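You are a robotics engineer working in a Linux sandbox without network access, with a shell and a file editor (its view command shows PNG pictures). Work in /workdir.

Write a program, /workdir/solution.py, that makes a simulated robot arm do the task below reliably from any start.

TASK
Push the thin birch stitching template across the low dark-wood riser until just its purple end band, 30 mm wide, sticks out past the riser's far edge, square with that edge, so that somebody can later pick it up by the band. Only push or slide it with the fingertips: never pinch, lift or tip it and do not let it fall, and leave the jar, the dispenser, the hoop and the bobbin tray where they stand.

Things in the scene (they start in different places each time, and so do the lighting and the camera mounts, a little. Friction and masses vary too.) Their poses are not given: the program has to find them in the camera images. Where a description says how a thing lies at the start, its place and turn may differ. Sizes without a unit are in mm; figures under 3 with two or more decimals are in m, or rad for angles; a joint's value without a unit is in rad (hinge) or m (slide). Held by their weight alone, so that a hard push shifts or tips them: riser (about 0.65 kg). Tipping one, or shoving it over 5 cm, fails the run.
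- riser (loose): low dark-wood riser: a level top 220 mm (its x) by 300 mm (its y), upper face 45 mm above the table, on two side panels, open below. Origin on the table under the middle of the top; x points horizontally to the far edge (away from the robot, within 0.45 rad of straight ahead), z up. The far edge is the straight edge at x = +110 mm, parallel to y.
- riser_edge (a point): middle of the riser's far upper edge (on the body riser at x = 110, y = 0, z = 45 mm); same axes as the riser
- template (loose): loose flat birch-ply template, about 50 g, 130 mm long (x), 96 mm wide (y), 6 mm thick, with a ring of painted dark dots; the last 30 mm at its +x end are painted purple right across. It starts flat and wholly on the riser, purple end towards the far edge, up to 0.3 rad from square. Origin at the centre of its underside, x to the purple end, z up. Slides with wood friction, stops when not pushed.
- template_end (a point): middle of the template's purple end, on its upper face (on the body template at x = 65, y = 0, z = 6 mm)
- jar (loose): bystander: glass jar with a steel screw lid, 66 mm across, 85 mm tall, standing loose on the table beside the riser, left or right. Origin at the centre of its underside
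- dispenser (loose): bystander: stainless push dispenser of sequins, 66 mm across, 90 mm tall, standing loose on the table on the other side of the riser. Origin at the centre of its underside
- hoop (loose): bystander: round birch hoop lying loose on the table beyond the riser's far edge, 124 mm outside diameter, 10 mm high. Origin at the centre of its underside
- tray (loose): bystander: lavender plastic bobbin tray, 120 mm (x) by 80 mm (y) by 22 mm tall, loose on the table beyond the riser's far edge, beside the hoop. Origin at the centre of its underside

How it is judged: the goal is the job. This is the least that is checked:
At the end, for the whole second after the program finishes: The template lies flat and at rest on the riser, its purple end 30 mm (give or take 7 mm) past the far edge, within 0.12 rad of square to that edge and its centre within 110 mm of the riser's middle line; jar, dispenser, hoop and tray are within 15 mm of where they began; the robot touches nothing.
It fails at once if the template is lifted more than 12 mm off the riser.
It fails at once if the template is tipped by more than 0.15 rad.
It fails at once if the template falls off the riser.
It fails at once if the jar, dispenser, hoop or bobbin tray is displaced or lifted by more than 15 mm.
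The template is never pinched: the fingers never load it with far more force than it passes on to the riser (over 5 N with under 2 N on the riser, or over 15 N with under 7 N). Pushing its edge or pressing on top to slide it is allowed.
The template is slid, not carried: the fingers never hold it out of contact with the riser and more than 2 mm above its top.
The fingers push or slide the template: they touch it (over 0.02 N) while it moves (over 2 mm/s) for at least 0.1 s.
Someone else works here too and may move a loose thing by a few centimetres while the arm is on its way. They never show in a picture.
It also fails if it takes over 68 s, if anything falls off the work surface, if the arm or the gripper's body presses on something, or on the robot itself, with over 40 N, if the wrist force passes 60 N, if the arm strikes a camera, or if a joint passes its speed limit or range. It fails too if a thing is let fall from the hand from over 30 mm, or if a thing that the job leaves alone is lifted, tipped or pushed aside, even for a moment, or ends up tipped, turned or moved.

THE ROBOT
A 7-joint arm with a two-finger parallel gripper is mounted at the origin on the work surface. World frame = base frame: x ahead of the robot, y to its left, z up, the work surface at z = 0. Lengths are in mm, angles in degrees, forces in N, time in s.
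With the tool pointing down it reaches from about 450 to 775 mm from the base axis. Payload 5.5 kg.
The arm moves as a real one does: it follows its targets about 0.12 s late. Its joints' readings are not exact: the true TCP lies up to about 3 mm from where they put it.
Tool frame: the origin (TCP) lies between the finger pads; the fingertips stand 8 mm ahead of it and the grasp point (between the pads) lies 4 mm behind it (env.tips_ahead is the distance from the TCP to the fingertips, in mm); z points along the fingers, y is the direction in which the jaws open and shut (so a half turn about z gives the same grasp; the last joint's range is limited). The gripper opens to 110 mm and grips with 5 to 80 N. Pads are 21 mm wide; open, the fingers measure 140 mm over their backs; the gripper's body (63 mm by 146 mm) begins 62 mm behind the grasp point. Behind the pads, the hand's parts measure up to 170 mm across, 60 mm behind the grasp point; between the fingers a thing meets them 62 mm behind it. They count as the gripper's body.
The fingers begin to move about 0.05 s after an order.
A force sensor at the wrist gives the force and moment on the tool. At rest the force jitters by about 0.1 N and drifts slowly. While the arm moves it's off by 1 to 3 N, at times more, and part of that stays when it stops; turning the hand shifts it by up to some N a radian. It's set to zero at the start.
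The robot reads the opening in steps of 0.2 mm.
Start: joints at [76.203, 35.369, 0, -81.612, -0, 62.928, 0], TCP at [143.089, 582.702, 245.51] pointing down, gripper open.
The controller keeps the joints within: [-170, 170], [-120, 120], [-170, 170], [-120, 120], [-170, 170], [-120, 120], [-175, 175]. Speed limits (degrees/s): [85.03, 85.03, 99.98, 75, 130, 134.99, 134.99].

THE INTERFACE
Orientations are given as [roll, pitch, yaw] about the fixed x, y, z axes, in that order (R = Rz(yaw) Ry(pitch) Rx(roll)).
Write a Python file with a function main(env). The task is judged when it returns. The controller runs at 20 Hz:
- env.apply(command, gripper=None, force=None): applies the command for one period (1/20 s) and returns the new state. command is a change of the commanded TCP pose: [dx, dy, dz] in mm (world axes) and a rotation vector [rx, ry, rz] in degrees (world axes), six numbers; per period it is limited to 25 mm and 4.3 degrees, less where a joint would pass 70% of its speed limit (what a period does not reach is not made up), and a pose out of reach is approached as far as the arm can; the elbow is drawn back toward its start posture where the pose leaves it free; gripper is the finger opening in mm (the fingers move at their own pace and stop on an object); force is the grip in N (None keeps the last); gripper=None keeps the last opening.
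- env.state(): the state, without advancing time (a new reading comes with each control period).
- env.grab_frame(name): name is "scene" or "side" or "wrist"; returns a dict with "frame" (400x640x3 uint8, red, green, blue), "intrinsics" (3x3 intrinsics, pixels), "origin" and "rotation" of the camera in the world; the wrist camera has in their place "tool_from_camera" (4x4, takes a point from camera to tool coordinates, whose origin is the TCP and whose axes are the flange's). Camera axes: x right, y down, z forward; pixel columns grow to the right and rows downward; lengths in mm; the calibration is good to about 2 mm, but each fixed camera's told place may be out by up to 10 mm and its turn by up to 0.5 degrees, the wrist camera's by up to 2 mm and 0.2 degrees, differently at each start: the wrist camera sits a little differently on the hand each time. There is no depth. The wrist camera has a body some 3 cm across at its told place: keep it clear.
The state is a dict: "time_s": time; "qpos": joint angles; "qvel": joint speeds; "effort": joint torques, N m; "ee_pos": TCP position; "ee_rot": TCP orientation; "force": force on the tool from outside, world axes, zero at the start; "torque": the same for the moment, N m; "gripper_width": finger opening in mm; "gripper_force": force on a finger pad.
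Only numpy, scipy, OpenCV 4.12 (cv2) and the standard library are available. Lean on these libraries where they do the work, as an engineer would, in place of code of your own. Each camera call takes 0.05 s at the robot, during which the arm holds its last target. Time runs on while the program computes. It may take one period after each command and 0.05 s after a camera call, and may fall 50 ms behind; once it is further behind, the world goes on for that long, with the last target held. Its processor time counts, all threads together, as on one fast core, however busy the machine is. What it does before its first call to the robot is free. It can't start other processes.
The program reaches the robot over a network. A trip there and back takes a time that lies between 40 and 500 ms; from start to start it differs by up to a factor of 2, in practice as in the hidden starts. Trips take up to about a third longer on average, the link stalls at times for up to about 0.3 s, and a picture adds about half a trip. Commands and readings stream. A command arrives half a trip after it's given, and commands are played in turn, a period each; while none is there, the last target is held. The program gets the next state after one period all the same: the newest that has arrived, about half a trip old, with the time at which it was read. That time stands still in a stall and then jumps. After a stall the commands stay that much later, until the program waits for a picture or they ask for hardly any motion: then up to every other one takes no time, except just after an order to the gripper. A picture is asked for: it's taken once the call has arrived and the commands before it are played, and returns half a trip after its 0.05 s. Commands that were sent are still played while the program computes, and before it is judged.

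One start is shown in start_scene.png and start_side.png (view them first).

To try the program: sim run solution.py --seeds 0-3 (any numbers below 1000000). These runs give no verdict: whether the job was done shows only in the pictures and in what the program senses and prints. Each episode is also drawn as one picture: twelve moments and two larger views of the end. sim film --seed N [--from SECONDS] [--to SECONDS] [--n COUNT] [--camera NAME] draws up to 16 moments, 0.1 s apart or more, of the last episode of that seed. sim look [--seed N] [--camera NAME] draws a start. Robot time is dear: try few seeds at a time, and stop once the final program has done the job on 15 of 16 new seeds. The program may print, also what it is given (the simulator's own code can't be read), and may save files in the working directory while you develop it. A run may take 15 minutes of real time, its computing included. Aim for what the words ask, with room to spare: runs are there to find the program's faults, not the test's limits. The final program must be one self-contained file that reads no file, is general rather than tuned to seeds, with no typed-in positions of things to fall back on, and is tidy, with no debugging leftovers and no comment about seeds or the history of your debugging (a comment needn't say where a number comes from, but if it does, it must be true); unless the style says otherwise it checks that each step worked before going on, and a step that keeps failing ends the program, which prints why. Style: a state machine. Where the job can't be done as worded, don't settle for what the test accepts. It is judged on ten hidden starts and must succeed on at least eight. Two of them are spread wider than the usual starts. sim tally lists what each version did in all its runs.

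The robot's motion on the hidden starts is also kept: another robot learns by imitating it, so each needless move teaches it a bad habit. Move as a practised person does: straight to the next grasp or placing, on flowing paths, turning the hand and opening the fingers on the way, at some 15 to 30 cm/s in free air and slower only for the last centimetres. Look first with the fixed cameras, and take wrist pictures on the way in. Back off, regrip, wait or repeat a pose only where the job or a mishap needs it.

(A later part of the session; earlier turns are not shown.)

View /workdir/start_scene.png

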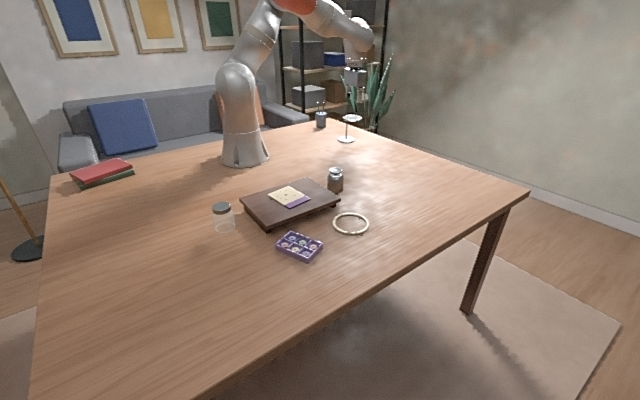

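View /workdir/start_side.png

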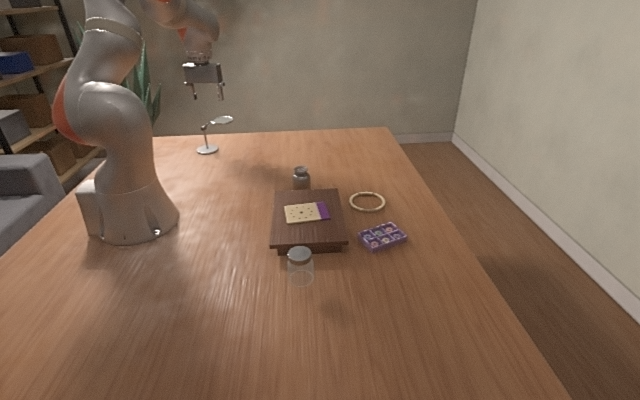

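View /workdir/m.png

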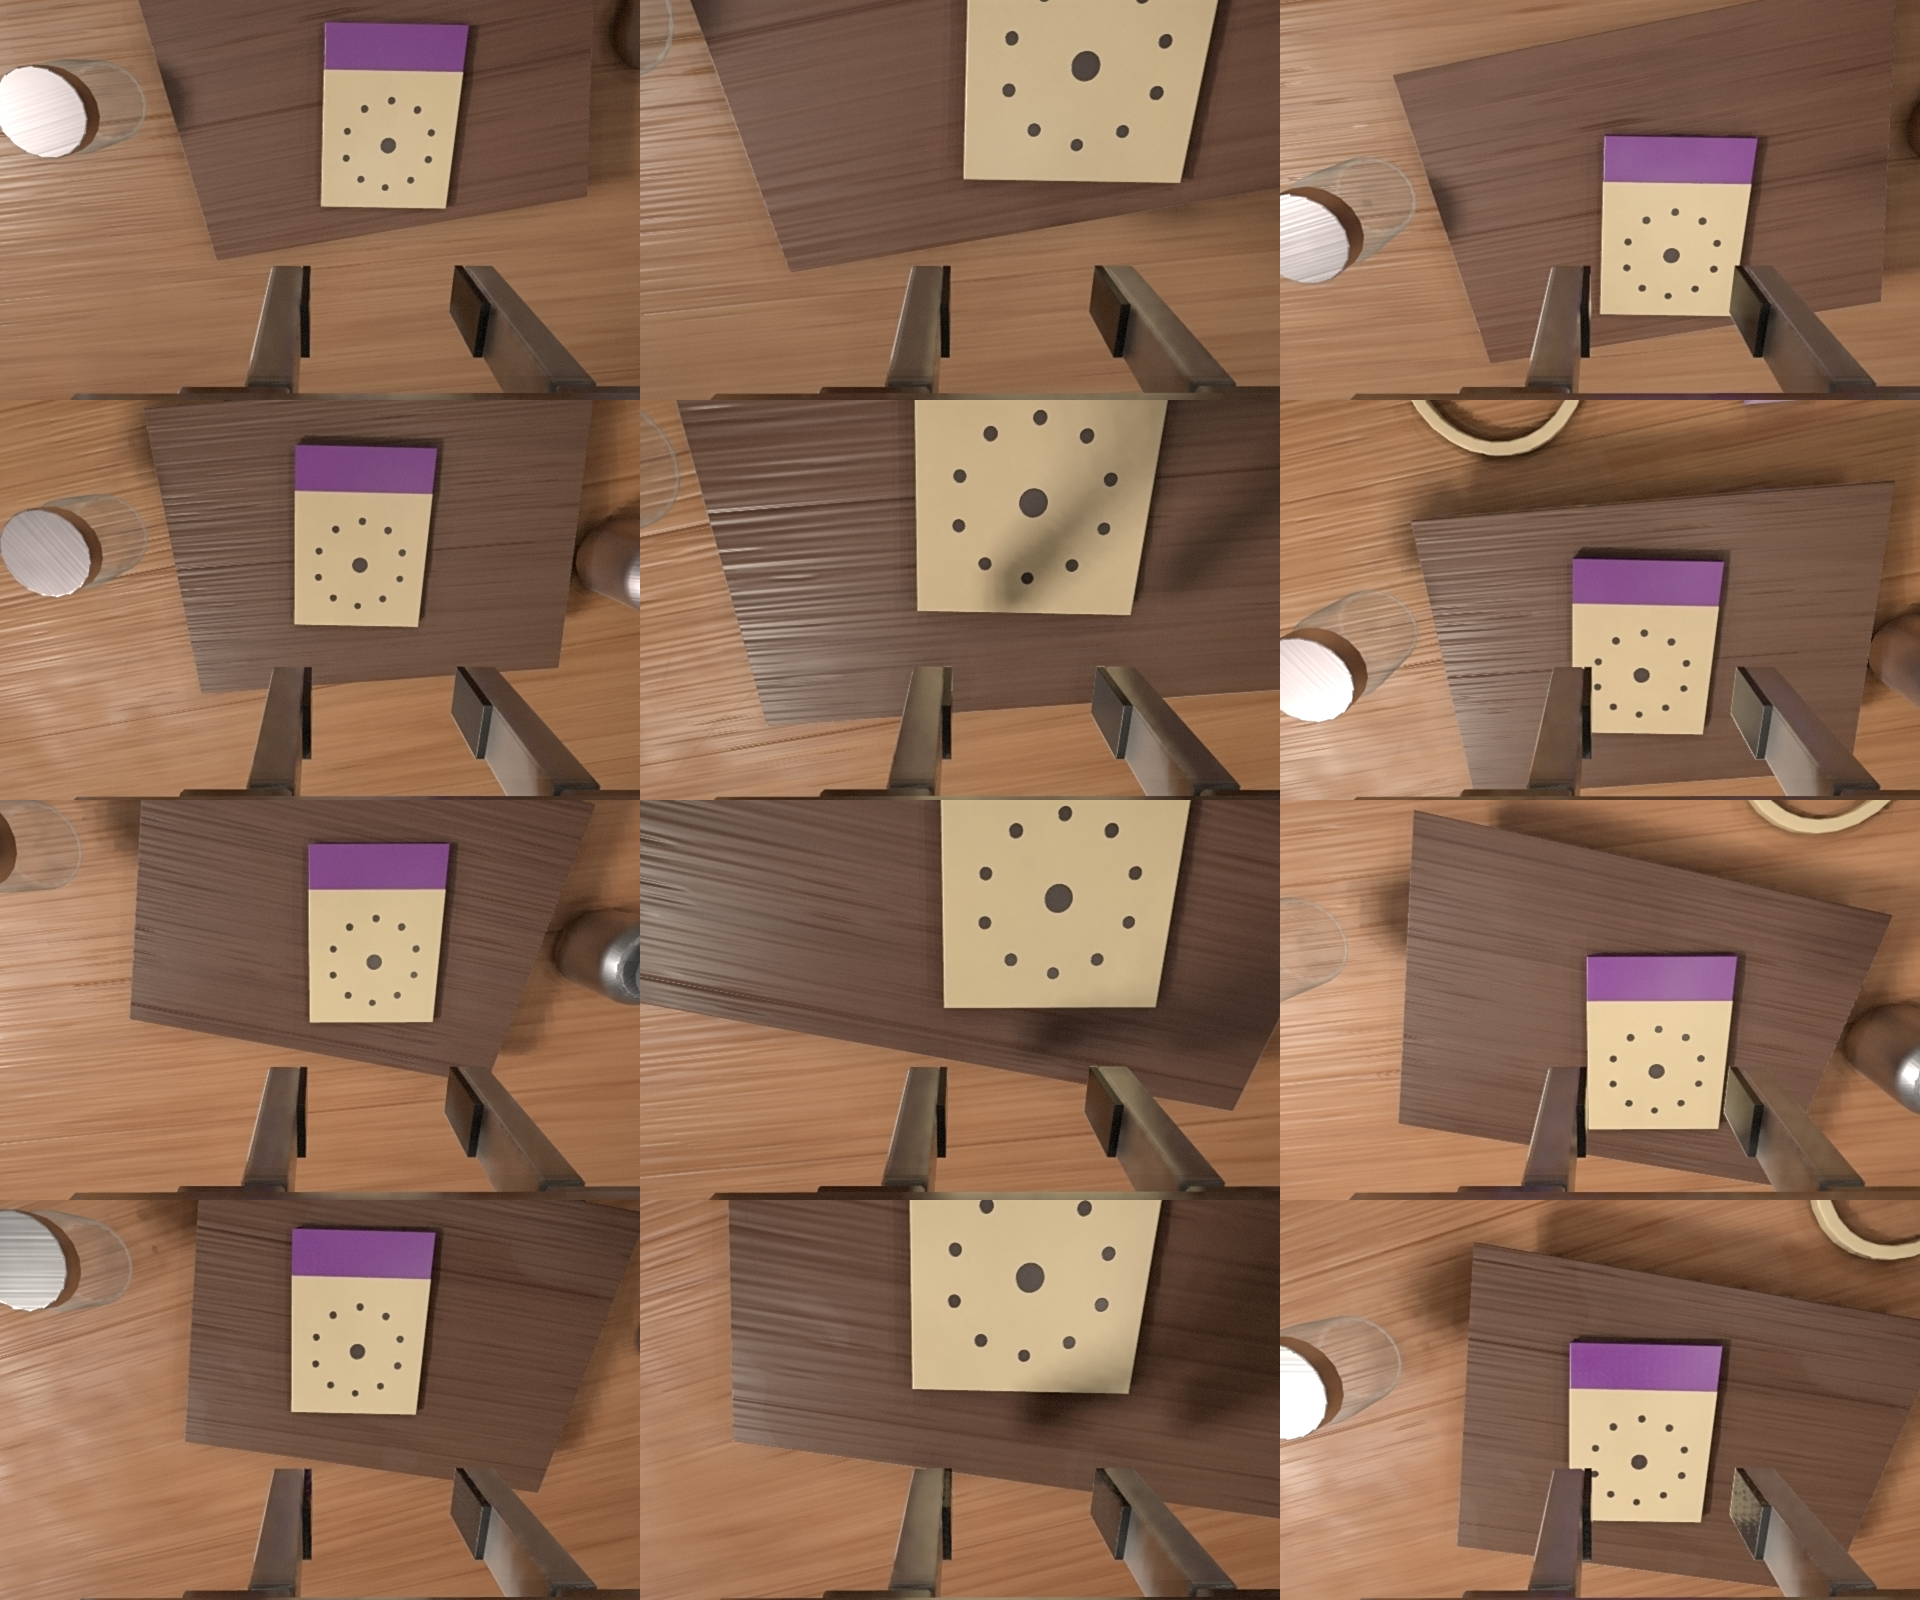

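```bash
cd /workdir; python3 -c "
import pickle,glob,cv2,numpy as np
rows=[]
for f in sorted(glob.glob('data/p_*')):
  p,l=pickle.load(open(f,'rb')); rows.append(np.hstack([cv2.resize(p[i][1]['frame'][250:400,230:610,::-1],None,fx=2.5,fy=2.5,interpolation=cv2.INTER_CUBIC) for i in (3,6)]))
  print(np.round(p[3][1]['tool_from_camera'],4))
cv2.imwrite('m.png',np.vstack(rows))
"
```

View /workdir/m.png

```text
[[-9.000000e-04  9.479000e-01  3.186000e-01 -8.310750e+01]
 [-1.000000e+00 -8.000000e-04 -3.000000e-04  2.468300e+01]
 [ 0.000000e+00 -3.186000e-01  9.479000e-01 -1.311011e+02]
 [ 0.000000e+00  0.000000e+00  0.000000e+00  1.000000e+00]]
[[-9.000000e-04  9.479000e-01  3.186000e-01 -8.310750e+01]
 [-1.000000e+00 -8.000000e-04 -3.000000e-04  2.468190e+01]
 [ 0.000000e+00 -3.186000e-01  9.479000e-01 -1.311012e+02]
 [ 0.000000e+00  0.000000e+00  0.000000e+00  1.000000e+00]]
[[-9.000000e-04  9.479000e-01  3.186000e-01 -8.310910e+01]
 [-1.000000e+00 -8.000000e-04 -3.000000e-04  2.468280e+01]
 [ 0.000000e+00 -3.186000e-01  9.479000e-01 -1.311005e+02]
 [ 0.000000e+00  0.000000e+00  0.000000e+00  1.000000e+00]]
[[-9.000000e-04  9.479000e-01  3.186000e-01 -8.310810e+01]
 [-1.000000e+00 -8.000000e-04 -3.000000e-04  2.468460e+01]
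 [ 0.000000e+00 -3.186000e-01  9.479000e-01 -1.311006e+02]
 [ 0.000000e+00  0.000000e+00  0.000000e+00  1.000000e+00]]
```

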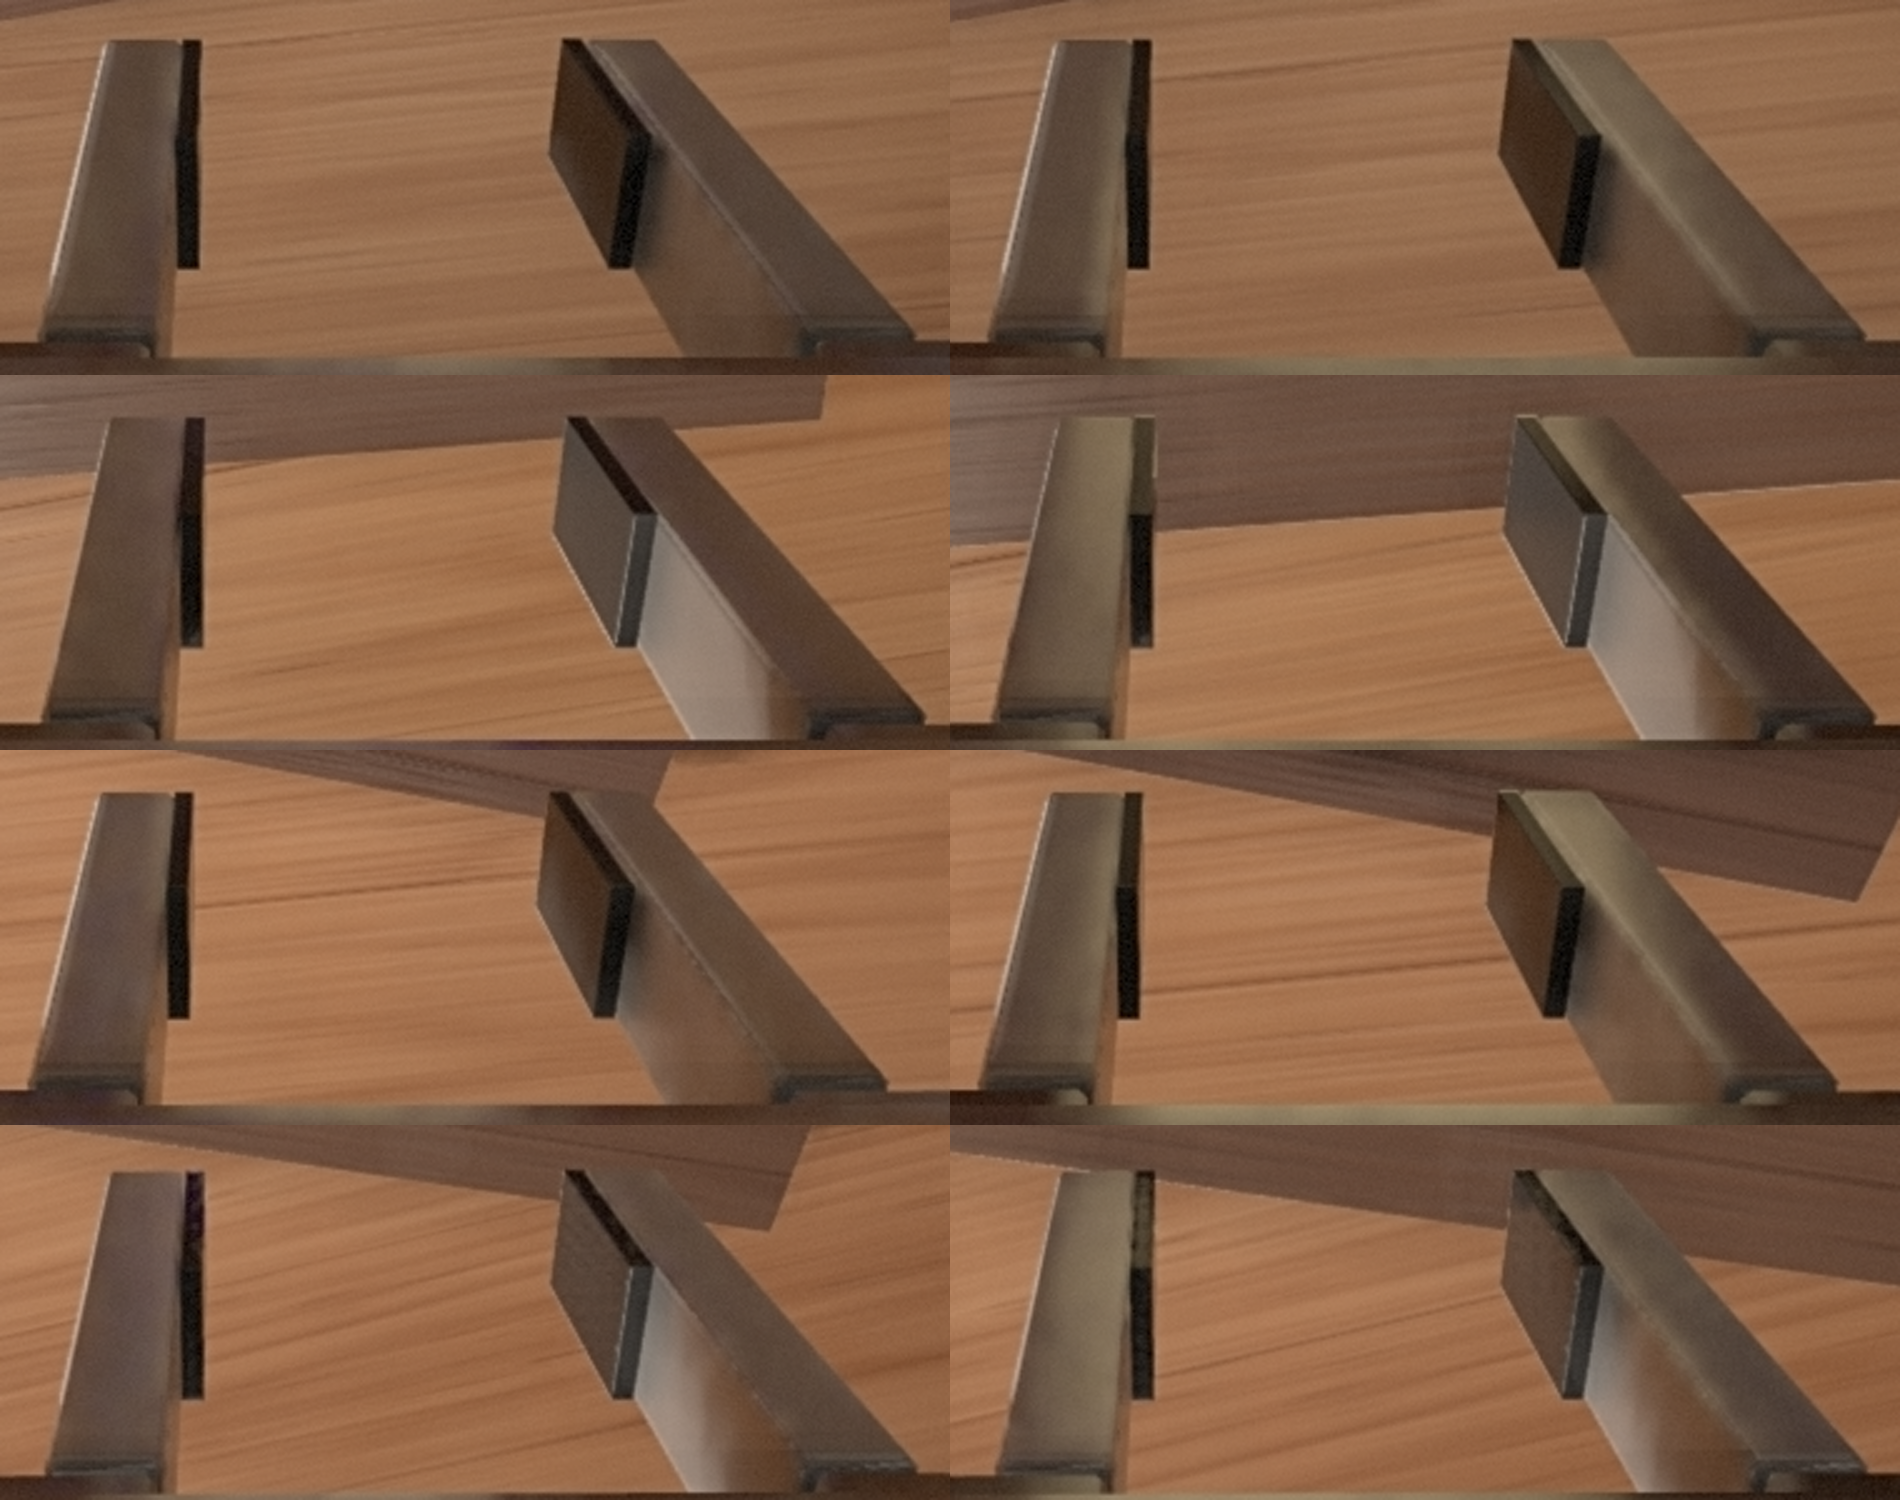

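```bash
cd /workdir; cat > solution.py <<'E'
"""Slide the stitching template over the riser until its purple band overhangs the far edge.

A fixed camera finds the template roughly. One wrist picture on the way in measures the
template, the riser and the fingertips against one another. Two parted fingertips then
push the template's end along a curve that squares it, and a wrist picture on the way
out checks the result. Lengths are in mm, angles in rad, times in s.
"""
from dataclasses import dataclass
from enum import Enum, auto

import cv2
import numpy as np
from scipy.ndimage import gaussian_filter1d, map_coordinates
from scipy.optimize import least_squares
from scipy.spatial.transform import Rotation

# The things
RISER_HALF = np.array([110.0, 150.0])
RISER_TOP = 45.0
TEMPLATE_HALF = np.array([65.0, 48.0])
THICKNESS = 6.0
BAND = 30.0
GOAL_X = RISER_HALF[0] + BAND - TEMPLATE_HALF[0]   # template centre in the riser's frame

# The robot
PERIOD = 0.05
PAD_HALF_WIDTH = 10.5
PAD_LENGTH = 24.0
FINGER_THICKNESS = 15.0
WRIST_TO_TCP = 275.0
MIN_WRIST_RADIUS = 425.0    # any nearer to the base, the elbow comes close to its limit
BODY_ROWS = 24              # bottom rows of a wrist picture that show the gripper's body

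# The motion
OPENING = 56.0              # puts the fingertips near the corners of the template's end
CLEARANCE = 2.6             # fingertips above the riser while pushing
RUN_UP = 14.0               # gap behind the template where the fingertips come down
VIEW_BACK, VIEW_HEIGHT = 65.0, 125.0    # TCP behind the template's centre, and its height
CHECK_BACK, CHECK_HEIGHT = 55.0, 180.0
AXLE = 45.0                 # the point this far ahead of the centre does not slip sideways
FREE_SPEED, NEAR_SPEED, PUSH_SPEED, TOUCH_SPEED = 290.0, 170.0, 75.0, 45.0
ACCELERATION = 600.0
TURN_RADIUS = 300.0         # path length that one radian of hand turn counts for
FORCE_LIMIT = 12.0

# Acceptance
OVERHANG_TOLERANCE = 4.0
SQUARE_TOLERANCE = 0.06
MAX_OFF_MIDDLE = 105.0
MAX_FAILED_LOOKS = 4
MAX_PUSHES = 4
LAST_PUSH_TIME = 55.0


# ---------------------------------------------------------------- geometry

def turn(yaw):
    c, s = np.cos(yaw), np.sin(yaw)
    return np.array([[c, -s], [s, c]])


def place(pose, points):
    """World xy of points given in the frame of a planar pose (x, y, yaw, ...)."""
    return np.asarray(points, float) @ turn(pose[2]).T + pose[:2]


def relative(frame, pose):
    """A planar pose expressed in the frame of another."""
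    return np.r_[(pose[:2] - frame[:2]) @ turn(frame[2]), pose[2] - frame[2]]


def at_height(xy, z):
    return np.concatenate([xy, np.full(xy.shape[:-1] + (1,), z)], axis=-1)


def rectangle(x0, x1, half_y):
    """Sides of a rectangle, counter-clockwise: near, right, far, left."""
    corners = np.array([[x0, half_y], [x0, -half_y], [x1, -half_y], [x1, half_y]])
    return np.stack([corners, np.roll(corners, -1, axis=0)], axis=1)


def sample(segments, spacing, margin):
    """Points along segments, with each one's unit direction and segment number."""
    points, directions, numbers = [], [], []
    for number, (a, b) in enumerate(np.asarray(segments, float)):
        length = np.linalg.norm(b - a)
        along = np.linspace(margin, length - margin, max(2, int(length / spacing)))
        points.append(a + np.outer(along, (b - a) / length))
        directions.append(np.tile((b - a) / length, (len(along), 1)))
        numbers.append(np.full(len(along), number))
    return np.concatenate(points), np.concatenate(directions), np.concatenate(numbers)


# ---------------------------------------------------------------- vision

class NotSeen(Exception):
    """A picture does not show a thing well enough to act on it."""


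@dataclass
class View:
    """A picture and the pose of its camera; `clear` marks the pixels the hand leaves free."""
    image: np.ndarray
    intrinsics: np.ndarray
    rotation: np.ndarray
    origin: np.ndarray
    clear: np.ndarray = None

    def project(self, points):
        pixels = (points - self.origin) @ self.rotation @ self.intrinsics.T
        return pixels[..., :2] / pixels[..., 2:]

    def plan(self, feature, centre, yaw, z, step, half, fill=0.0):
        """The level plane at z seen from above, 2 * half + 1 cells square, columns along yaw."""
        axes = turn(yaw) * step
        plane = np.zeros((3, 3))
        plane[:2, :2] = axes
        plane[:, 2] = np.r_[centre - axes @ [half, half], z] - self.origin
        return cv2.warpPerspective(feature, self.intrinsics @ self.rotation.T @ plane,
                                   (2 * half + 1,) * 2, borderValue=fill,
                                   flags=cv2.INTER_LINEAR | cv2.WARP_INVERSE_MAP)


def lookup(image, pixels):
    """Interpolated values of a picture at pixels (..., 2); the last axis holds the channels."""
    where = [pixels[..., 1], pixels[..., 0]]
    return np.stack([map_coordinates(channel, where, order=1)
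                     for channel in np.moveaxis(np.atleast_3d(image), 2, 0)], axis=-1)


def spot_template(picture):
    """Rough template pose from a fixed camera, by matching its pattern of colours."""
    view = View(picture["frame"].astype(np.float32), np.asarray(picture["intrinsics"]),
                Rotation.from_euler("xyz", picture["rotation"], degrees=True).as_matrix(),
                np.asarray(picture["origin"]))
    green, yellow = view.image[..., 1].copy(), view.image[..., 1] - view.image[..., 2]
    step, half, workspace = 4.0, 110, np.array([550.0, 0.0])
    cells = np.round(TEMPLATE_HALF / step).astype(int) + 3
    x, y = np.meshgrid(*(np.arange(-n, n + 1) * step for n in cells))
    inside = (abs(x) < TEMPLATE_HALF[0]) & (abs(y) < TEMPLATE_HALF[1])
    band = (inside & (x > TEMPLATE_HALF[0] - BAND)).astype(np.float32)
    birch = inside.astype(np.float32) - band
    best, pose = 0.6, None
    for yaw in np.arange(-1.08, 1.1, 0.09):
        score = sum(cv2.matchTemplate(
            view.plan(feature, workspace, yaw, RISER_TOP + THICKNESS, step, half),
            pattern, cv2.TM_CCOEFF_NORMED) / 2
            for feature, pattern in ((green, birch), (yellow, birch - 2 * band)))
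        _, peak, _, cell = cv2.minMaxLoc(score)
        if peak > best:
            best, pose = peak, np.r_[workspace + turn(yaw) @ (cell + cells - half) * step, yaw]
    if pose is None:
        raise NotSeen("no template in the fixed camera's picture")
    return pose


def search_rectangle(view, feature, cap, half_size, z, guess, reach, yaws):
    """Pose of the rectangle near guess whose visible outline best encloses high values."""
    step = 2.5
    nx, ny = np.round(np.asarray(half_size) / step).astype(int)
    rx, ry = np.round(np.asarray(reach) / step).astype(int)
    half = max(nx + rx, ny + ry) + 2
    masked = np.where(view.clear, cv2.GaussianBlur(feature, (0, 0), 1.5), np.float32(np.nan))

    def window(image, dx, dy):
        return image[half + dy - ry:half + dy + ry + 1, half + dx - rx:half + dx + rx + 1]

    best, pose = -np.inf, None
    for yaw in yaws:
        plan = view.plan(masked, guess[:2], yaw, z, step, half, np.nan)
        gx, gy = (np.clip(np.nan_to_num(cv2.Sobel(plan, -1, *order, scale=0.25)), -cap, cap)
                  for order in ((1, 0), (0, 1)))
        ends = cv2.boxFilter(gx, -1, (1, 2 * ny + 1), normalize=False)
        sides = cv2.boxFilter(gy, -1, (2 * nx + 1, 1), normalize=False)
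        score = window(ends, -nx, 0) - window(ends, nx, 0) + window(sides, 0, -ny) - window(sides, 0, ny)
        _, peak, _, cell = cv2.minMaxLoc(score)
        if peak > best:
            best, pose = peak, np.r_[guess[:2] + turn(yaw) @ (np.array(cell) - (rx, ry)) * step, yaw]
    return pose


def fit_edges(image, clear, outline, start, spread, windows, min_slope):
    """Fit a model's edges to a picture's; return the parameters and which points agree.

    outline(parameters, shift) gives the edge points in pixels, shifted along their edges.
    With one channel the inside must be the brighter; with colour any step counts.
    """
    parameters = start
    for window in windows:
        points = outline(parameters, 0.0)
        along = outline(parameters, 1.0) - points
        along /= np.linalg.norm(along, axis=1, keepdims=True)
        inward = np.c_[along[:, 1], -along[:, 0]]
        offsets = np.arange(-window - 2, window + 2.01, 0.25)
        line = points[:, None] + offsets[:, None] * inward[:, None]
        profile = np.mean([lookup(image, line + k * along[:, None]) for k in (-2, 0, 2)], axis=0)
        slope = gaussian_filter1d(profile, 2.5, axis=1, order=1)[:, 8:-8] / 0.25
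        slope = slope[..., 0] if slope.shape[2] == 1 else np.linalg.norm(slope, axis=2)
        peak = slope.max(axis=1, keepdims=True)
        weight = np.maximum(slope - 0.8 * peak, 0) + 1e-9
        weight *= abs(np.arange(slope.shape[1]) - slope.argmax(axis=1)[:, None]) <= 5
        found = points + inward * (weight @ offsets[8:-8] / weight.sum(axis=1))[:, None]
        used = (peak[:, 0] > min_slope) & (lookup(clear, line)[..., 0].min(axis=1) > 0.5)

        def misses(p):
            return np.sum((outline(p, 0.0) - found) * inward, axis=1)

        parameters = least_squares(lambda p: np.r_[misses(p)[used], (p - start) / spread * 0.5],
                                   parameters, loss="cauchy", f_scale=window / 5,
                                   x_scale=spread, max_nfev=15).x
    return parameters, used & (abs(misses(parameters)) < 1.2)


def finger_edges(opening, tips):
    """Edges of the fingers that the wrist camera sees in outline, in the tool frame."""
    w, inner, outer = PAD_HALF_WIDTH, opening / 2, opening / 2 + FINGER_THICKNESS
    heel = tips - PAD_LENGTH
    return [[(-w, inner, tips), (-w, outer, tips)],
            [(-w, -inner, tips), (-w, -outer, tips)],
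            [(-w, inner, tips), (-w, inner, heel)],
            [(-w, inner, heel), (w, inner, heel)],
            [(-w, -inner, tips), (w, -inner, tips)],
            [(w, -inner, tips), (w, -inner, heel)]]


def locate_wrist_camera(view, opening, tips):
    """The camera's place in the tool frame, corrected by where it sees the finger pads."""
    points, directions, _ = sample(finger_edges(opening, tips), 1.5, 2.0)

    def outline(error, shift):
        return view.project(points + shift * directions - error[..., None, :])

    blurred = cv2.GaussianBlur(view.image, (0, 0), 1.0)
    across = outline(np.zeros(3), 1.0) - outline(np.zeros(3), 0.0)
    across = across[:, ::-1] * [1, -1] / np.linalg.norm(across, axis=1, keepdims=True)
    grid = np.stack(np.meshgrid(*[np.arange(-2.4, 2.5, 0.6)] * 2, [-1.6, 0, 1.6]), -1).reshape(-1, 3)
    pixels = outline(grid, 0.0)
    contrast = np.linalg.norm(lookup(blurred, pixels + across) - lookup(blurred, pixels - across), axis=-1)
    start = grid[np.sqrt(contrast).sum(axis=1).argmax()]
    error, agree = fit_edges(view.image, np.ones(view.image.shape[:2], np.float32), outline,
                             start, np.full(3, 2.0), (2.5, 1.5), 3.0)
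    if agree.mean() < 0.5 or np.linalg.norm(error) > 4.5:
        return view.origin
    return view.origin + error


def wrist_view(picture, state, tips):
    """A wrist picture placed in the world, with the hand masked out."""
    mount = np.asarray(picture["tool_from_camera"])
    view = View(picture["frame"].astype(np.float32), np.asarray(picture["intrinsics"]),
                mount[:3, :3], mount[:3, 3])
    inner = state["gripper_width"] / 2
    view.origin = locate_wrist_camera(view, 2 * inner, tips)
    hand = np.zeros(view.image.shape[:2], np.uint8)
    hand[-BODY_ROWS:] = 1
    for side in (-1, 1):
        finger = np.array([(x, side * y, z) for x in (-PAD_HALF_WIDTH, PAD_HALF_WIDTH)
                           for y in (inner, inner + FINGER_THICKNESS) for z in (tips, tips - 70)])
        cv2.fillConvexPoly(hand, cv2.convexHull(view.project(finger).astype(np.int32)), 1)
    view.clear = cv2.dilate(hand, np.ones((11, 11), np.uint8)) == 0
    tool = Rotation.from_euler("xyz", state["ee_rot"], degrees=True).as_matrix()
    view.rotation, view.origin = tool @ view.rotation, tool @ view.origin + state["ee_pos"]
    return view


def fit_outline(view, feature, segments, start, height_spread, min_slope):
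    """Refine (x, y, yaw, z) of a flat outline; also return the length confirmed on each segment."""
    spacing = 4.0
    points, directions, numbers = sample(segments, spacing, 5.0)

    def outline(pose, shift):
        return view.project(at_height(place(pose, points + shift * directions), pose[3]))

    pose, agree = fit_edges(feature, view.clear.astype(np.float32), outline, start,
                            np.array([20.0, 20.0, 0.2, height_spread]), (8.0, 2.5), min_slope)
    return pose, np.bincount(numbers, agree) * spacing


def measure_template(view, guess):
    """(x, y, yaw, z) of the template's upper face, from the outline of its birch part."""
    green = view.image[..., 1].copy()
    top = RISER_TOP + THICKNESS
    birch = search_rectangle(view, green, 60.0, TEMPLATE_HALF - [BAND / 2, 0], top, guess,
                             (100, 100), guess[2] + np.arange(-0.6, 0.61, 0.04))
    sides = rectangle(-TEMPLATE_HALF[0], TEMPLATE_HALF[0] - BAND, TEMPLATE_HALF[1])
    pose, seen = fit_outline(view, green, sides,
                             np.r_[place(birch, [BAND / 2, 0]), birch[2], top], 5.0, 8.0)
    if max(seen[0], seen[2]) < 40 or max(seen[1], seen[3]) < 20:
        raise NotSeen("the wrist camera does not see the template")
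    return pose, min(seen[1], seen[3]) >= 30 and abs(pose[3] - top) < 6


def measure_riser(view, template):
    """(x, y, yaw, z) of the riser's top, which is duller than the orange table around it."""
    dull = view.image[..., 2] - view.image[..., 0]
    # The template is hidden, so that its outline cannot be taken for the riser's.
    hidden = np.zeros(view.clear.shape, np.uint8)
    corners = rectangle(-TEMPLATE_HALF[0] - 2, TEMPLATE_HALF[0] + 5, TEMPLATE_HALF[1] + 3)[:, 0]
    cv2.fillConvexPoly(hidden, view.project(at_height(place(template, corners), template[3])).astype(np.int32), 1)
    view = View(view.image, view.intrinsics, view.rotation, view.origin, view.clear & (hidden == 0))
    top = template[3] - THICKNESS
    rough = search_rectangle(view, dull, 25.0, RISER_HALF, top, template, (115, 125),
                             template[2] + np.arange(-0.6, 0.61, 0.025))
    pose, seen = fit_outline(view, dull, rectangle(-RISER_HALF[0], *RISER_HALF),
                             np.r_[rough, top], 0.02, 2.0)
    if seen[0] + seen[2] < 90 or seen[1] + seen[3] < 30:
        raise NotSeen("the wrist camera does not see the riser's edges")
    return pose
E
cat > t1.py <<'E'
import solution as S, pickle,glob,time,sys,numpy as np,cv2
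np.set_printoptions(precision=2,suppress=True,linewidth=200)
fo=S.fit_outline; seen=[]
def f(*a): r=fo(*a); seen.append(r[1].astype(int)); return r
S.fit_outline=f
fe=S.fit_edges; ag=[]
def g(*a): r=fe(*a); ag.append(r); return r
S.fit_edges=g
for fn in sorted(glob.glob('data/p_*')):
    p,l=pickle.load(open(fn,'rb')); t=time.process_time(); c=S.spot_template(p[0][1]); print(fn,c,S.spot_template(p[1][1]),time.process_time()-t)
    for i in (2,3,4,6,7,8):
        t=time.process_time(); seen.clear(); ag.clear()
        v=S.wrist_view(p[i][1],p[i][2],8.)
        if i==2: print('   ',ag[0][0],round(ag[0][1].mean(),2)); continue
        T,ok=S.measure_template(v,c); R=S.measure_riser(v,T)
        print(i,' ',ag[0][0],round(ag[0][1].mean(),2),T,ok,R,S.relative(R,T),*seen,round(time.process_time()-t,2))
E
python3 t1.py
```

```text
data/p_565_-177.pkl [ 566.41 -174.18   -0.09] [ 565.72 -181.75   -0.18] 0.400320963
    [0.2  0.42 1.32] 0.81
3   [0.33 0.2  1.75] 1.0 [ 562.02 -172.28   -0.14   53.75] True [ 585.09 -167.06    0.07   47.74] [-23.37  -3.67  -0.2 ] [ 96 100  96 100] [300   0   0 196] 0.42
4   [0.36 0.18 1.8 ] 1.0 [ 562.09 -172.06   -0.14   53.73] True [ 585.18 -166.79    0.07   47.73] [-23.4   -3.71  -0.2 ] [ 96 100  96 100] [300   0   0 196] 0.38
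6   [0.33 0.22 1.66] 1.0 [ 561.18 -172.4    -0.14   52.3 ] True [ 584.07 -167.14    0.07   46.3 ] [-23.19  -3.73  -0.2 ] [96 72  0 72] [220   0   0 124] 0.36
7   [0.34 0.22 1.67] 1.0 [ 561.63 -172.54   -0.14   53.43] True [ 584.52 -167.3     0.07   47.43] [-23.18  -3.71  -0.2 ] [96 72  0 72] [216   0   0 124] 0.37
8   [0.52 0.1  2.04] 0.98 [ 563.05 -171.8    -0.14   53.86] True [ 585.06 -165.82    0.07   46.38] [-22.37  -4.47  -0.21] [92 56 96 92] [156  20 208 220] 0.42
data/p_580_-61.pkl [578.61 -66.19  -0.18] [584.7  -55.1   -0.18] 0.3287948869999999
    [0.11 0.99 2.04] 0.7
3   [0.34 0.72 2.56] 0.98 [581.7  -66.97  -0.22  53.38] True [571.68 -75.46  -0.12  46.09] [ 8.94  9.61 -0.1 ] [ 96 100  96 100] [196 124   8 196] 0.29
4   [0.34 0.72 2.56] 0.99 [581.74 -66.75  -0.22  53.42] True [571.68 -75.19  -0.12  46.05] [ 9.    9.57 -0.1 ] [ 96 100  96 100] [196 132   8 196] 0.3
6   [0.69 0.69 3.05] 0.98 [580.5  -66.95  -0.22  51.46] True [570.94 -75.97  -0.12  45.46] [ 8.44 10.08 -0.1 ] [96 88  0 88] [180   0   0 152] 0.28
7   [0.69 0.69 3.09] 0.98 [580.97 -67.08  -0.22  52.55] True [571.39 -76.12  -0.12  46.55] [ 8.45 10.1  -0.1 ] [96 88  0 88] [180   0   0 152] 0.33
Traceback (most recent call last):
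  File "/workdir/t1.py", line 15, in <module>
    T,ok=S.measure_template(v,c); R=S.measure_riser(v,T)
                                    ~~~~~~~~~~~~~~~^^^^^
  File "/workdir/solution.py", line 307, in measure_riser
    raise NotSeen("the wrist camera does not see the riser's edges")
solution.NotSeen: the wrist camera does not see the riser's edges
```

```bash
cd /workdir; cat > t2.py <<'E'
import solution as S, pickle,glob,time,sys,numpy as np,cv2
cv2.setNumThreads(1)
np.set_printoptions(precision=2,suppress=True,linewidth=200)
fe=S.fit_edges; ag=[]
def g(*a): r=fe(*a); ag.append((r,a[2](r[0],0.),a[2](a[3],0.))); return r
S.fit_edges=g
rows=[]
for fn in sorted(glob.glob('data/p_*')):
    p,l=pickle.load(open(fn,'rb')); t=time.process_time(); c=S.spot_template(p[0][1]); print(fn,c,time.process_time()-t)
    row=[]
    for i in (2,4,7,8):
        t=time.process_time();  ag.clear()
        v=S.wrist_view(p[i][1],p[i][2],8.)
        if i==2: print('   ',ag[0][0][0]); continue
        try:
          T,ok=S.measure_template(v,c); R=S.measure_riser(v,T)
          print(i,' ',ag[0][0][0],T,ok,R,S.relative(R,T),round(time.process_time()-t,2))
        except S.NotSeen as e: print(e)
        im=p[i][1]['frame'][...,::-1].copy()
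        for (par,a),pts,p0 in ag:
            for q,k in zip(pts,a): cv2.circle(im,tuple(np.round(q).astype(int)),1,(0,255,0) if k else (0,0,255),-1)
        row.append(im)
    rows.append(np.hstack(row))
cv2.imwrite('m.png',np.vstack(rows))
E
python3 t2.py
```

View /workdir/m.png

```text
data/p_565_-177.pkl [ 566.41 -174.18   -0.09] 0.20121652099999987
    [0.2  0.42 1.32]
4   [0.36 0.18 1.8 ] [ 562.09 -172.06   -0.14   53.73] True [ 585.18 -166.79    0.07   47.73] [-23.4   -3.71  -0.2 ] 0.42
7   [0.34 0.22 1.67] [ 561.63 -172.54   -0.14   53.43] True [ 584.52 -167.3     0.07   47.43] [-23.18  -3.71  -0.2 ] 0.38
8   [0.52 0.1  2.04] [ 563.05 -171.8    -0.14   53.86] True [ 585.06 -165.82    0.07   46.38] [-22.37  -4.47  -0.21] 0.4
data/p_580_-61.pkl [578.61 -66.19  -0.18] 0.181801004
    [0.11 0.99 2.04]
4   [0.34 0.72 2.56] [581.74 -66.75  -0.22  53.42] True [571.68 -75.19  -0.12  46.05] [ 9.    9.57 -0.1 ] 0.3
7   [0.69 0.69 3.09] [580.97 -67.08  -0.22  52.55] True [571.39 -76.12  -0.12  46.55] [ 8.45 10.1  -0.1 ] 0.36
the wrist camera does not see the riser's edges
data/p_588_-105.pkl [ 592.08 -112.24   -0.09] 0.16620770699999987
    [-1.07 -0.96 -0.44]
4   [-0.79 -1.14  0.13] [ 590.06 -120.39   -0.12   53.62] True [605.55 -98.99  -0.32  46.15] [ -7.95 -25.2    0.2 ] 0.36
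7   [-0.74 -1.16  0.08] [ 589.38 -120.9    -0.12   53.31] True [606.   -97.94  -0.32  47.31] [ -8.53 -27.02   0.2 ] 0.38
8   [-1.6  -1.24 -1.03] [ 591.91 -120.39   -0.12   55.04] True [607.11 -98.79  -0.32  47.91] [ -7.63 -25.3    0.2 ] 0.39
data/p_605_-41.pkl [597.57 -38.07  -0.27] 0.16510339900000037
    [-0.43  0.54  1.83]
4   [-0.48  0.77  1.72] [617.68 -47.7   -0.3   53.59] True [602.46 -72.5   -0.44  45.53] [ 3.17 28.93  0.14] 0.4
7   [-0.54  0.79  1.84] [617.09 -48.22  -0.3   52.96] True [602.54 -73.84  -0.44  46.96] [ 2.29 29.38  0.14] 0.36
8   [-1.45  0.7   0.47] [619.67 -48.11  -0.3   55.21] True [604.42 -73.32  -0.44  48.95] [ 3.01 29.31  0.14] 0.41
```

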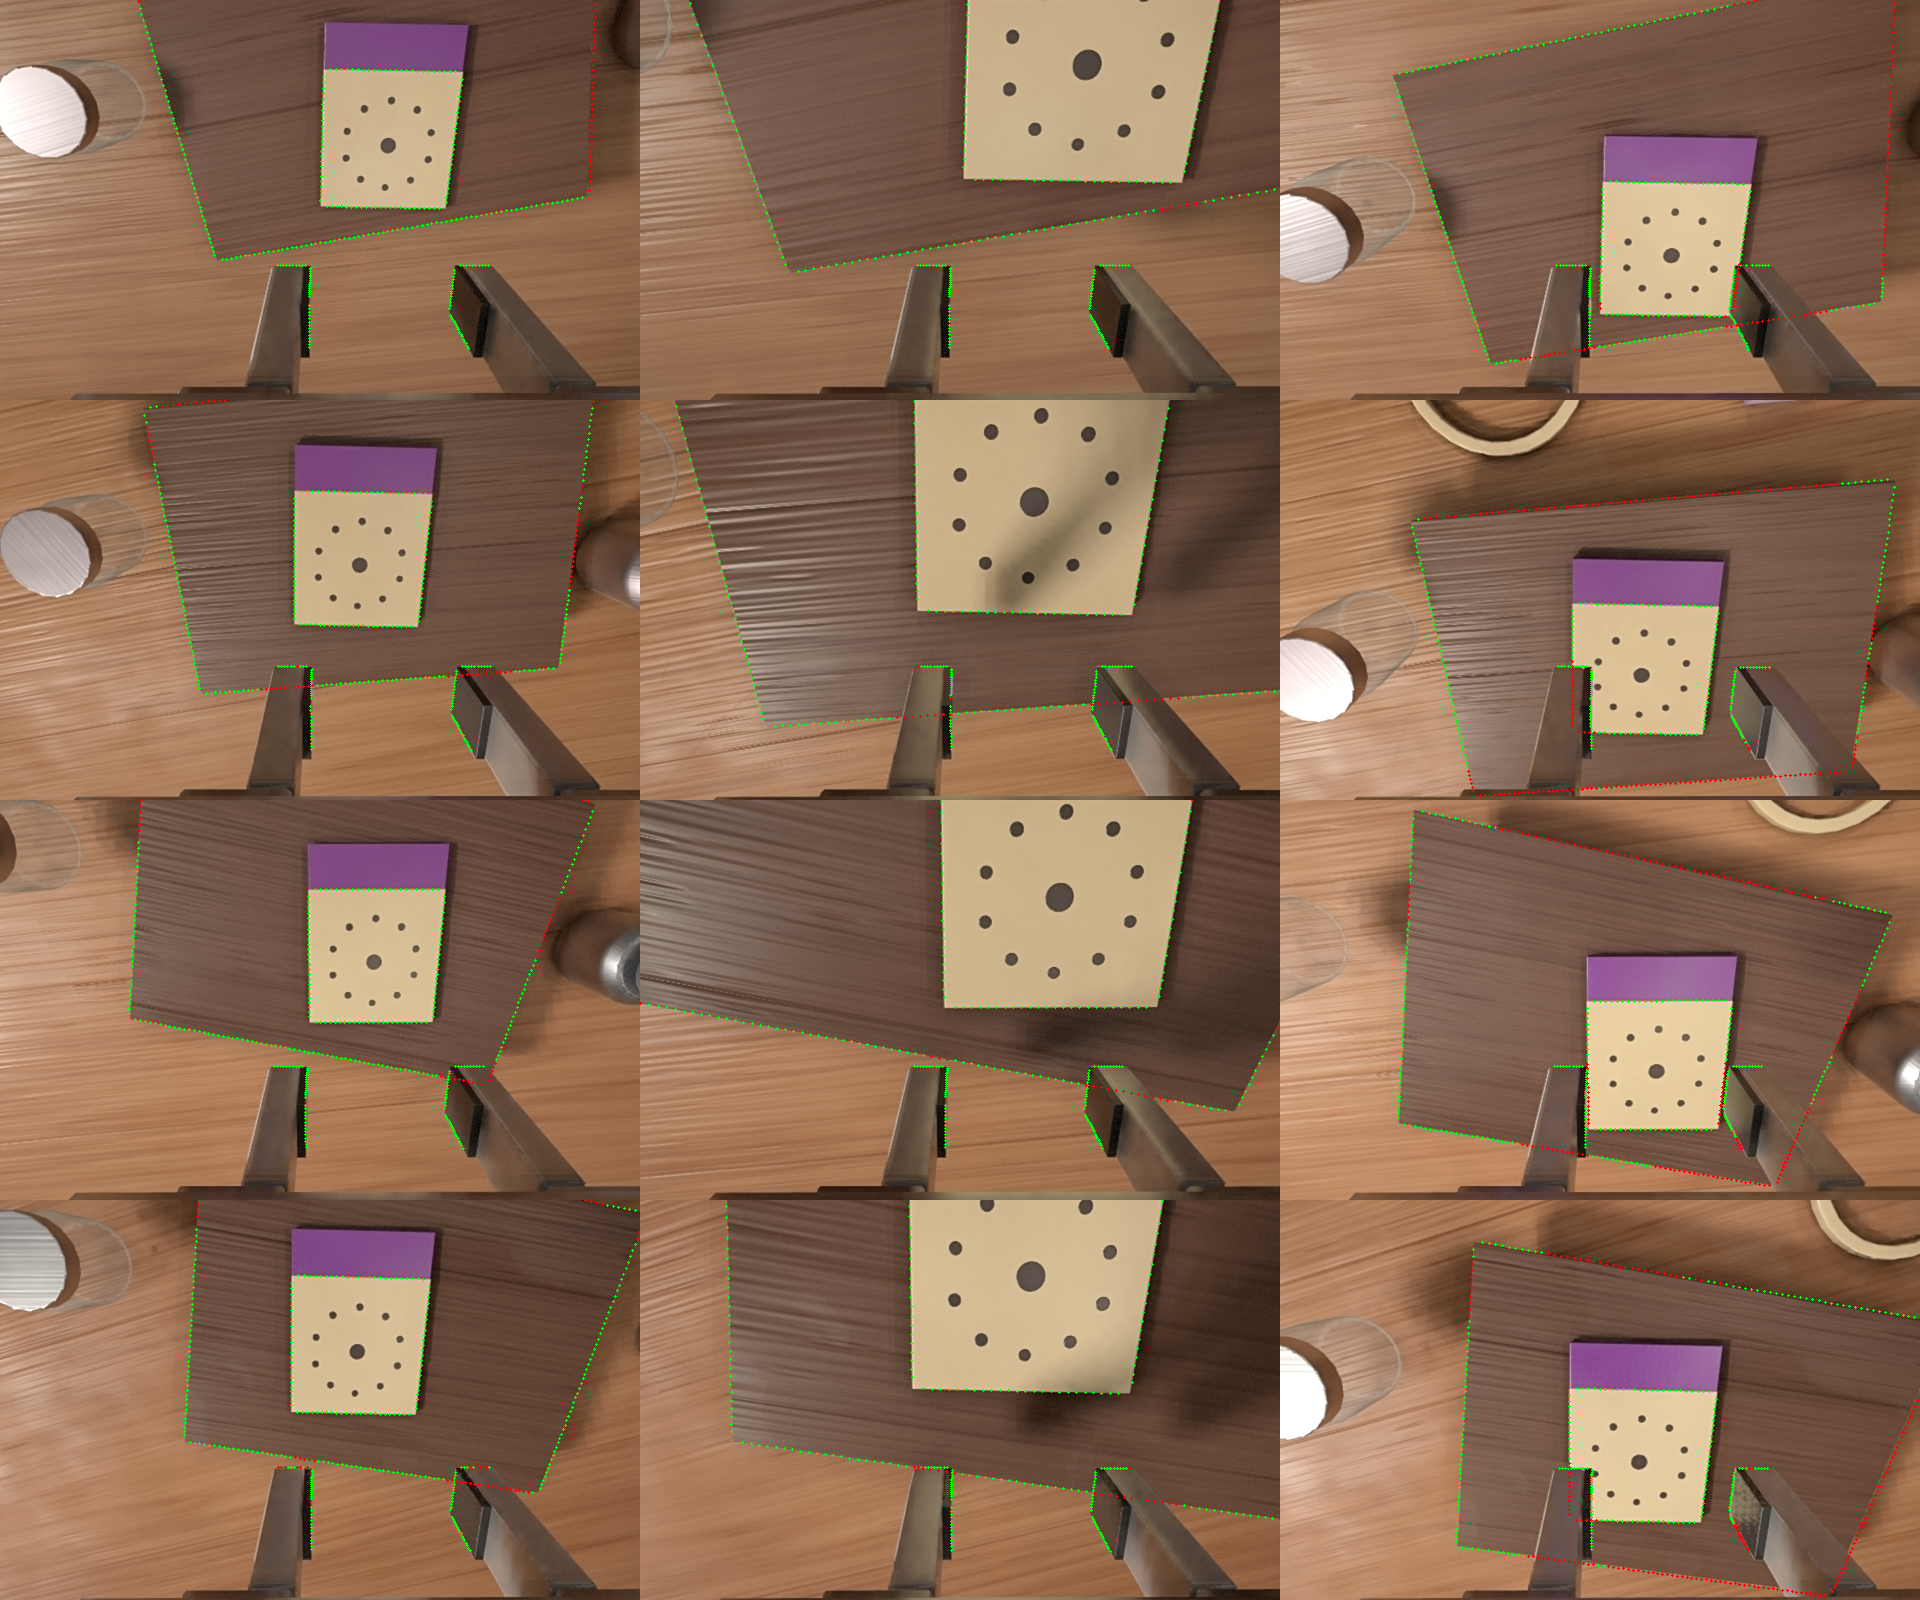

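```bash
cd /workdir; python3 - <<'E'
s=open('solution.py').read()
s=s.replace("dull = view.image[..., 2] - view.image[..., 0]","red, green, blue = np.moveaxis(view.image, 2, 0)\n    dull = 300 * blue / ((red + green) / 2 + 5)      # a ratio, so that shadows do not matter")
open('solution.py','w').write(s)
E
python3 t2.py
cat > t3.py <<'E'
import solution as S, pickle,glob,numpy as np,cv2
from scipy.optimize import least_squares
from scipy.spatial.transform import Rotation as Rot
from scipy.ndimage import gaussian_filter1d
np.set_printoptions(precision=3,suppress=True,linewidth=200)
def edgepts(v,pose,segs,gam):
    pts,dr,num=S.sample(segs,3,6)
    P=v.project(S.at_height(S.place(pose,pts),pose[3])); Q=v.project(S.at_height(S.place(pose,pts+dr),pose[3]))
    a=Q-P; a/=np.linalg.norm(a,axis=1)[:,None]; n=np.c_[a[:,1],-a[:,0]]
    off=np.arange(-6,6.01,.25); L=P[:,None]+off[:,None]*n[:,None]
    im=(v.image/255)**gam
    pr=np.mean([S.lookup(im,L+k*a[:,None]) for k in(-2,-1,0,1,2)],0)
    g=np.linalg.norm(gaussian_filter1d(pr,2.5,axis=1,order=1),axis=2); k=g.argmax(1); pk=g.max(1,keepdims=True)
    w=np.maximum(g-.6*pk,0)*(abs(np.arange(len(off))-k[:,None])<=6)+1e-12
    F=P+n*(w@off/w.sum(1))[:,None]
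    ok=(S.lookup(v.clear.astype('f'),L)[...,0].min(1)>.5)&(pk[:,0]>.008)&(abs(off[k])<4)
    return pts[ok],dr[ok],F[ok],n[ok],pr[ok]
for gam in (1,2.2):
  obs=[];x0=[]
  for si,fn in enumerate(sorted(glob.glob('data/p_*'))):
    p,l=pickle.load(open(fn,'rb')); c=S.spot_template(p[0][1])
    for i in (4,7,8):
        v=S.wrist_view(p[i][1],p[i][2],8.); T,_=S.measure_template(v,c); R=S.measure_riser(v,T)
        a=edgepts(v,T,S.rectangle(-65,35,48),gam); b=edgepts(v,R,S.rectangle(-110,110,150),gam)
        obs.append((v,a,b)); x0+= [*T,*R[:3]]
        if gam==1 and i==7: print(a[4][:15,8:41:2,1].mean(0)*255)
  def res(x,use):
    k1,bias,df,dcx,dcy=x[:5]*use; out=[]
    for j,(v,a,b) in enumerate(obs):
        q=x[5+7*j:12+7*j]
        for (pts,dr,F,n,_),pose,z,sg in ((a,q[:3],q[3],1),(b,q[4:],q[3]-6,-.5)):
            c=(S.at_height(S.place(pose,pts),z)-v.origin)@v.rotation; u=c[:,:2]/c[:,2:]
            u=u*(1+k1*(u**2).sum(1,keepdims=True))*(v.intrinsics[0,0]+df)+v.intrinsics[:2,2]+[dcx,dcy]
            out.append(((u-F)*n).sum(1)-bias*sg)
    return np.concatenate(out)
  for use in ([0,0,0,0,0],[0,1,0,0,0],[1,0,0,0,0],[1,1,0,0,0],[1,1,1,1,1]):
    r=least_squares(res,np.r_[np.zeros(5),x0],args=(np.array(use),),loss='cauchy',f_scale=.3,x_scale='jac',max_nfev=30)
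    print(gam,use,r.x[:5],round(r.cost,1),np.median(abs(r.fun)).round(3),r.x[8::7].round(1))
E
python3 t3.py
```

```text
data/p_565_-177.pkl [ 566.41 -174.18   -0.09] 0.1713036320000001
    [0.2  0.42 1.32]
4   [0.36 0.18 1.8 ] [ 562.09 -172.06   -0.14   53.73] True [ 587.08 -165.44    0.07   47.11] [-25.38  -4.91  -0.21] 0.28
7   [0.34 0.22 1.67] [ 561.63 -172.54   -0.14   53.43] True [ 586.08 -167.36    0.06   47.43] [-24.71  -3.73  -0.2 ] 0.25
8   [0.52 0.1  2.04] [ 563.05 -171.8    -0.14   53.86] True [ 583.91 -165.49    0.07   47.22] [-21.24  -4.86  -0.21] 0.26
data/p_580_-61.pkl [578.61 -66.19  -0.18] 0.10694712800000028
    [0.11 0.99 2.04]
4   [0.34 0.72 2.56] [581.74 -66.75  -0.22  53.42] True [574.8  -74.73  -0.11  47.41] [ 5.99  8.72 -0.11] 0.25
7   [0.69 0.69 3.09] [580.97 -67.08  -0.22  52.55] True [570.79 -75.44  -0.12  46.55] [ 9.14  9.49 -0.1 ] 0.24
8   [-0.42  0.66  1.33] [583.57 -66.86  -0.22  55.03] True [572.04 -74.71  -0.12  48.18] [10.52  9.16 -0.1 ] 0.33
data/p_588_-105.pkl [ 592.08 -112.24   -0.09] 0.1559805510000003
    [-1.07 -0.96 -0.44]
4   [-0.79 -1.14  0.13] [ 590.06 -120.39   -0.12   53.62] True [608.56 -99.2   -0.32  47.62] [-10.99 -25.91   0.2 ] 0.34
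7   [-0.74 -1.16  0.08] [ 589.38 -120.9    -0.12   53.31] True [605.67 -99.17  -0.33  47.31] [ -8.43 -25.81   0.21] 0.34
8   [-1.6  -1.24 -1.03] [ 591.91 -120.39   -0.12   55.04] True [606.36 -98.14  -0.32  49.03] [ -6.59 -25.71   0.21] 0.36
data/p_605_-41.pkl [597.57 -38.07  -0.27] 0.13499830800000012
    [-0.43  0.54  1.83]
4   [-0.48  0.77  1.72] [617.68 -47.7   -0.3   53.59] True [605.77 -73.49  -0.44  47.59] [-0.16 28.41  0.13] 0.36
7   [-0.54  0.79  1.84] [617.09 -48.22  -0.3   52.96] True [601.99 -73.02  -0.44  46.96] [ 3.12 28.87  0.14] 0.32
8   [-1.45  0.7   0.47] [619.67 -48.11  -0.3   55.21] True [603.57 -72.16  -0.44  48.66] [ 4.26 28.62  0.14] 0.24
[ 64.302  63.492  62.333  60.843  59.384  60.613  68.346  89.731 122.111 152.557 170.813 178.153 180.862 180.523 179.584 178.555 177.887]
[ 68.245  67.184  66.295  65.546  63.994  65.229  71.871  87.596 117.624 147.858 160.903 162.528 161.593 159.986 158.605 157.62  157.064]
[ 56.17   55.092  53.869  52.223  50.362  54.699  61.493  91.53  129.662 155.838 176.691 182.657 184.189 183.521 182.292 181.258 180.274]
[ 61.892  61.053  59.853  58.268  56.073  56.997  67.163  91.208 131.74  169.825 187.251 191.525 191.248 189.718 188.291 187.349 186.885]
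1 [0, 0, 0, 0, 0] [-0.  0. -0. -0.  0.] 260.4 0.38 [53.7 53.4 53.9 53.4 52.6 55.  53.6 53.3 55.  53.6 53.  55.2]
1 [0, 1, 0, 0, 0] [ 0.  0.  0. -0.  0.] 260.4 0.38 [53.7 53.4 53.9 53.4 52.6 55.  53.6 53.3 55.  53.6 53.  55.2]
1 [1, 0, 0, 0, 0] [-0.  0. -0. -0. -0.] 260.4 0.38 [53.7 53.4 53.9 53.4 52.6 55.  53.6 53.3 55.  53.6 53.  55.2]
1 [1, 1, 0, 0, 0] [-0.  0.  0. -0.  0.] 260.4 0.38 [53.7 53.4 53.9 53.4 52.6 55.  53.6 53.3 55.  53.6 53.  55.2]
1 [1, 1, 1, 1, 1] [-0.  0. -0.  0.  0.] 260.4 0.38 [53.7 53.4 53.9 53.4 52.6 55.  53.6 53.3 55.  53.6 53.  55.2]
2.2 [0, 0, 0, 0, 0] [-0.  0.  0. -0.  0.] 241.6 0.378 [53.7 53.4 53.9 53.4 52.6 55.  53.6 53.3 55.  53.6 53.  55.2]
2.2 [0, 1, 0, 0, 0] [ 0. -0. -0.  0.  0.] 241.6 0.378 [53.7 53.4 53.9 53.4 52.6 55.  53.6 53.3 55.  53.6 53.  55.2]
2.2 [1, 0, 0, 0, 0] [-0. -0.  0.  0.  0.] 241.6 0.378 [53.7 53.4 53.9 53.4 52.6 55.  53.6 53.3 55.  53.6 53.  55.2]
2.2 [1, 1, 0, 0, 0] [-0. -0. -0.  0. -0.] 241.6 0.378 [53.7 53.4 53.9 53.4 52.6 55.  53.6 53.3 55.  53.6 53.  55.2]
2.2 [1, 1, 1, 1, 1] [-0. -0. -0. -0. -0.] 241.6 0.378 [53.7 53.4 53.9 53.4 52.6 55.  53.6 53.3 55.  53.6 53.  55.2]
```

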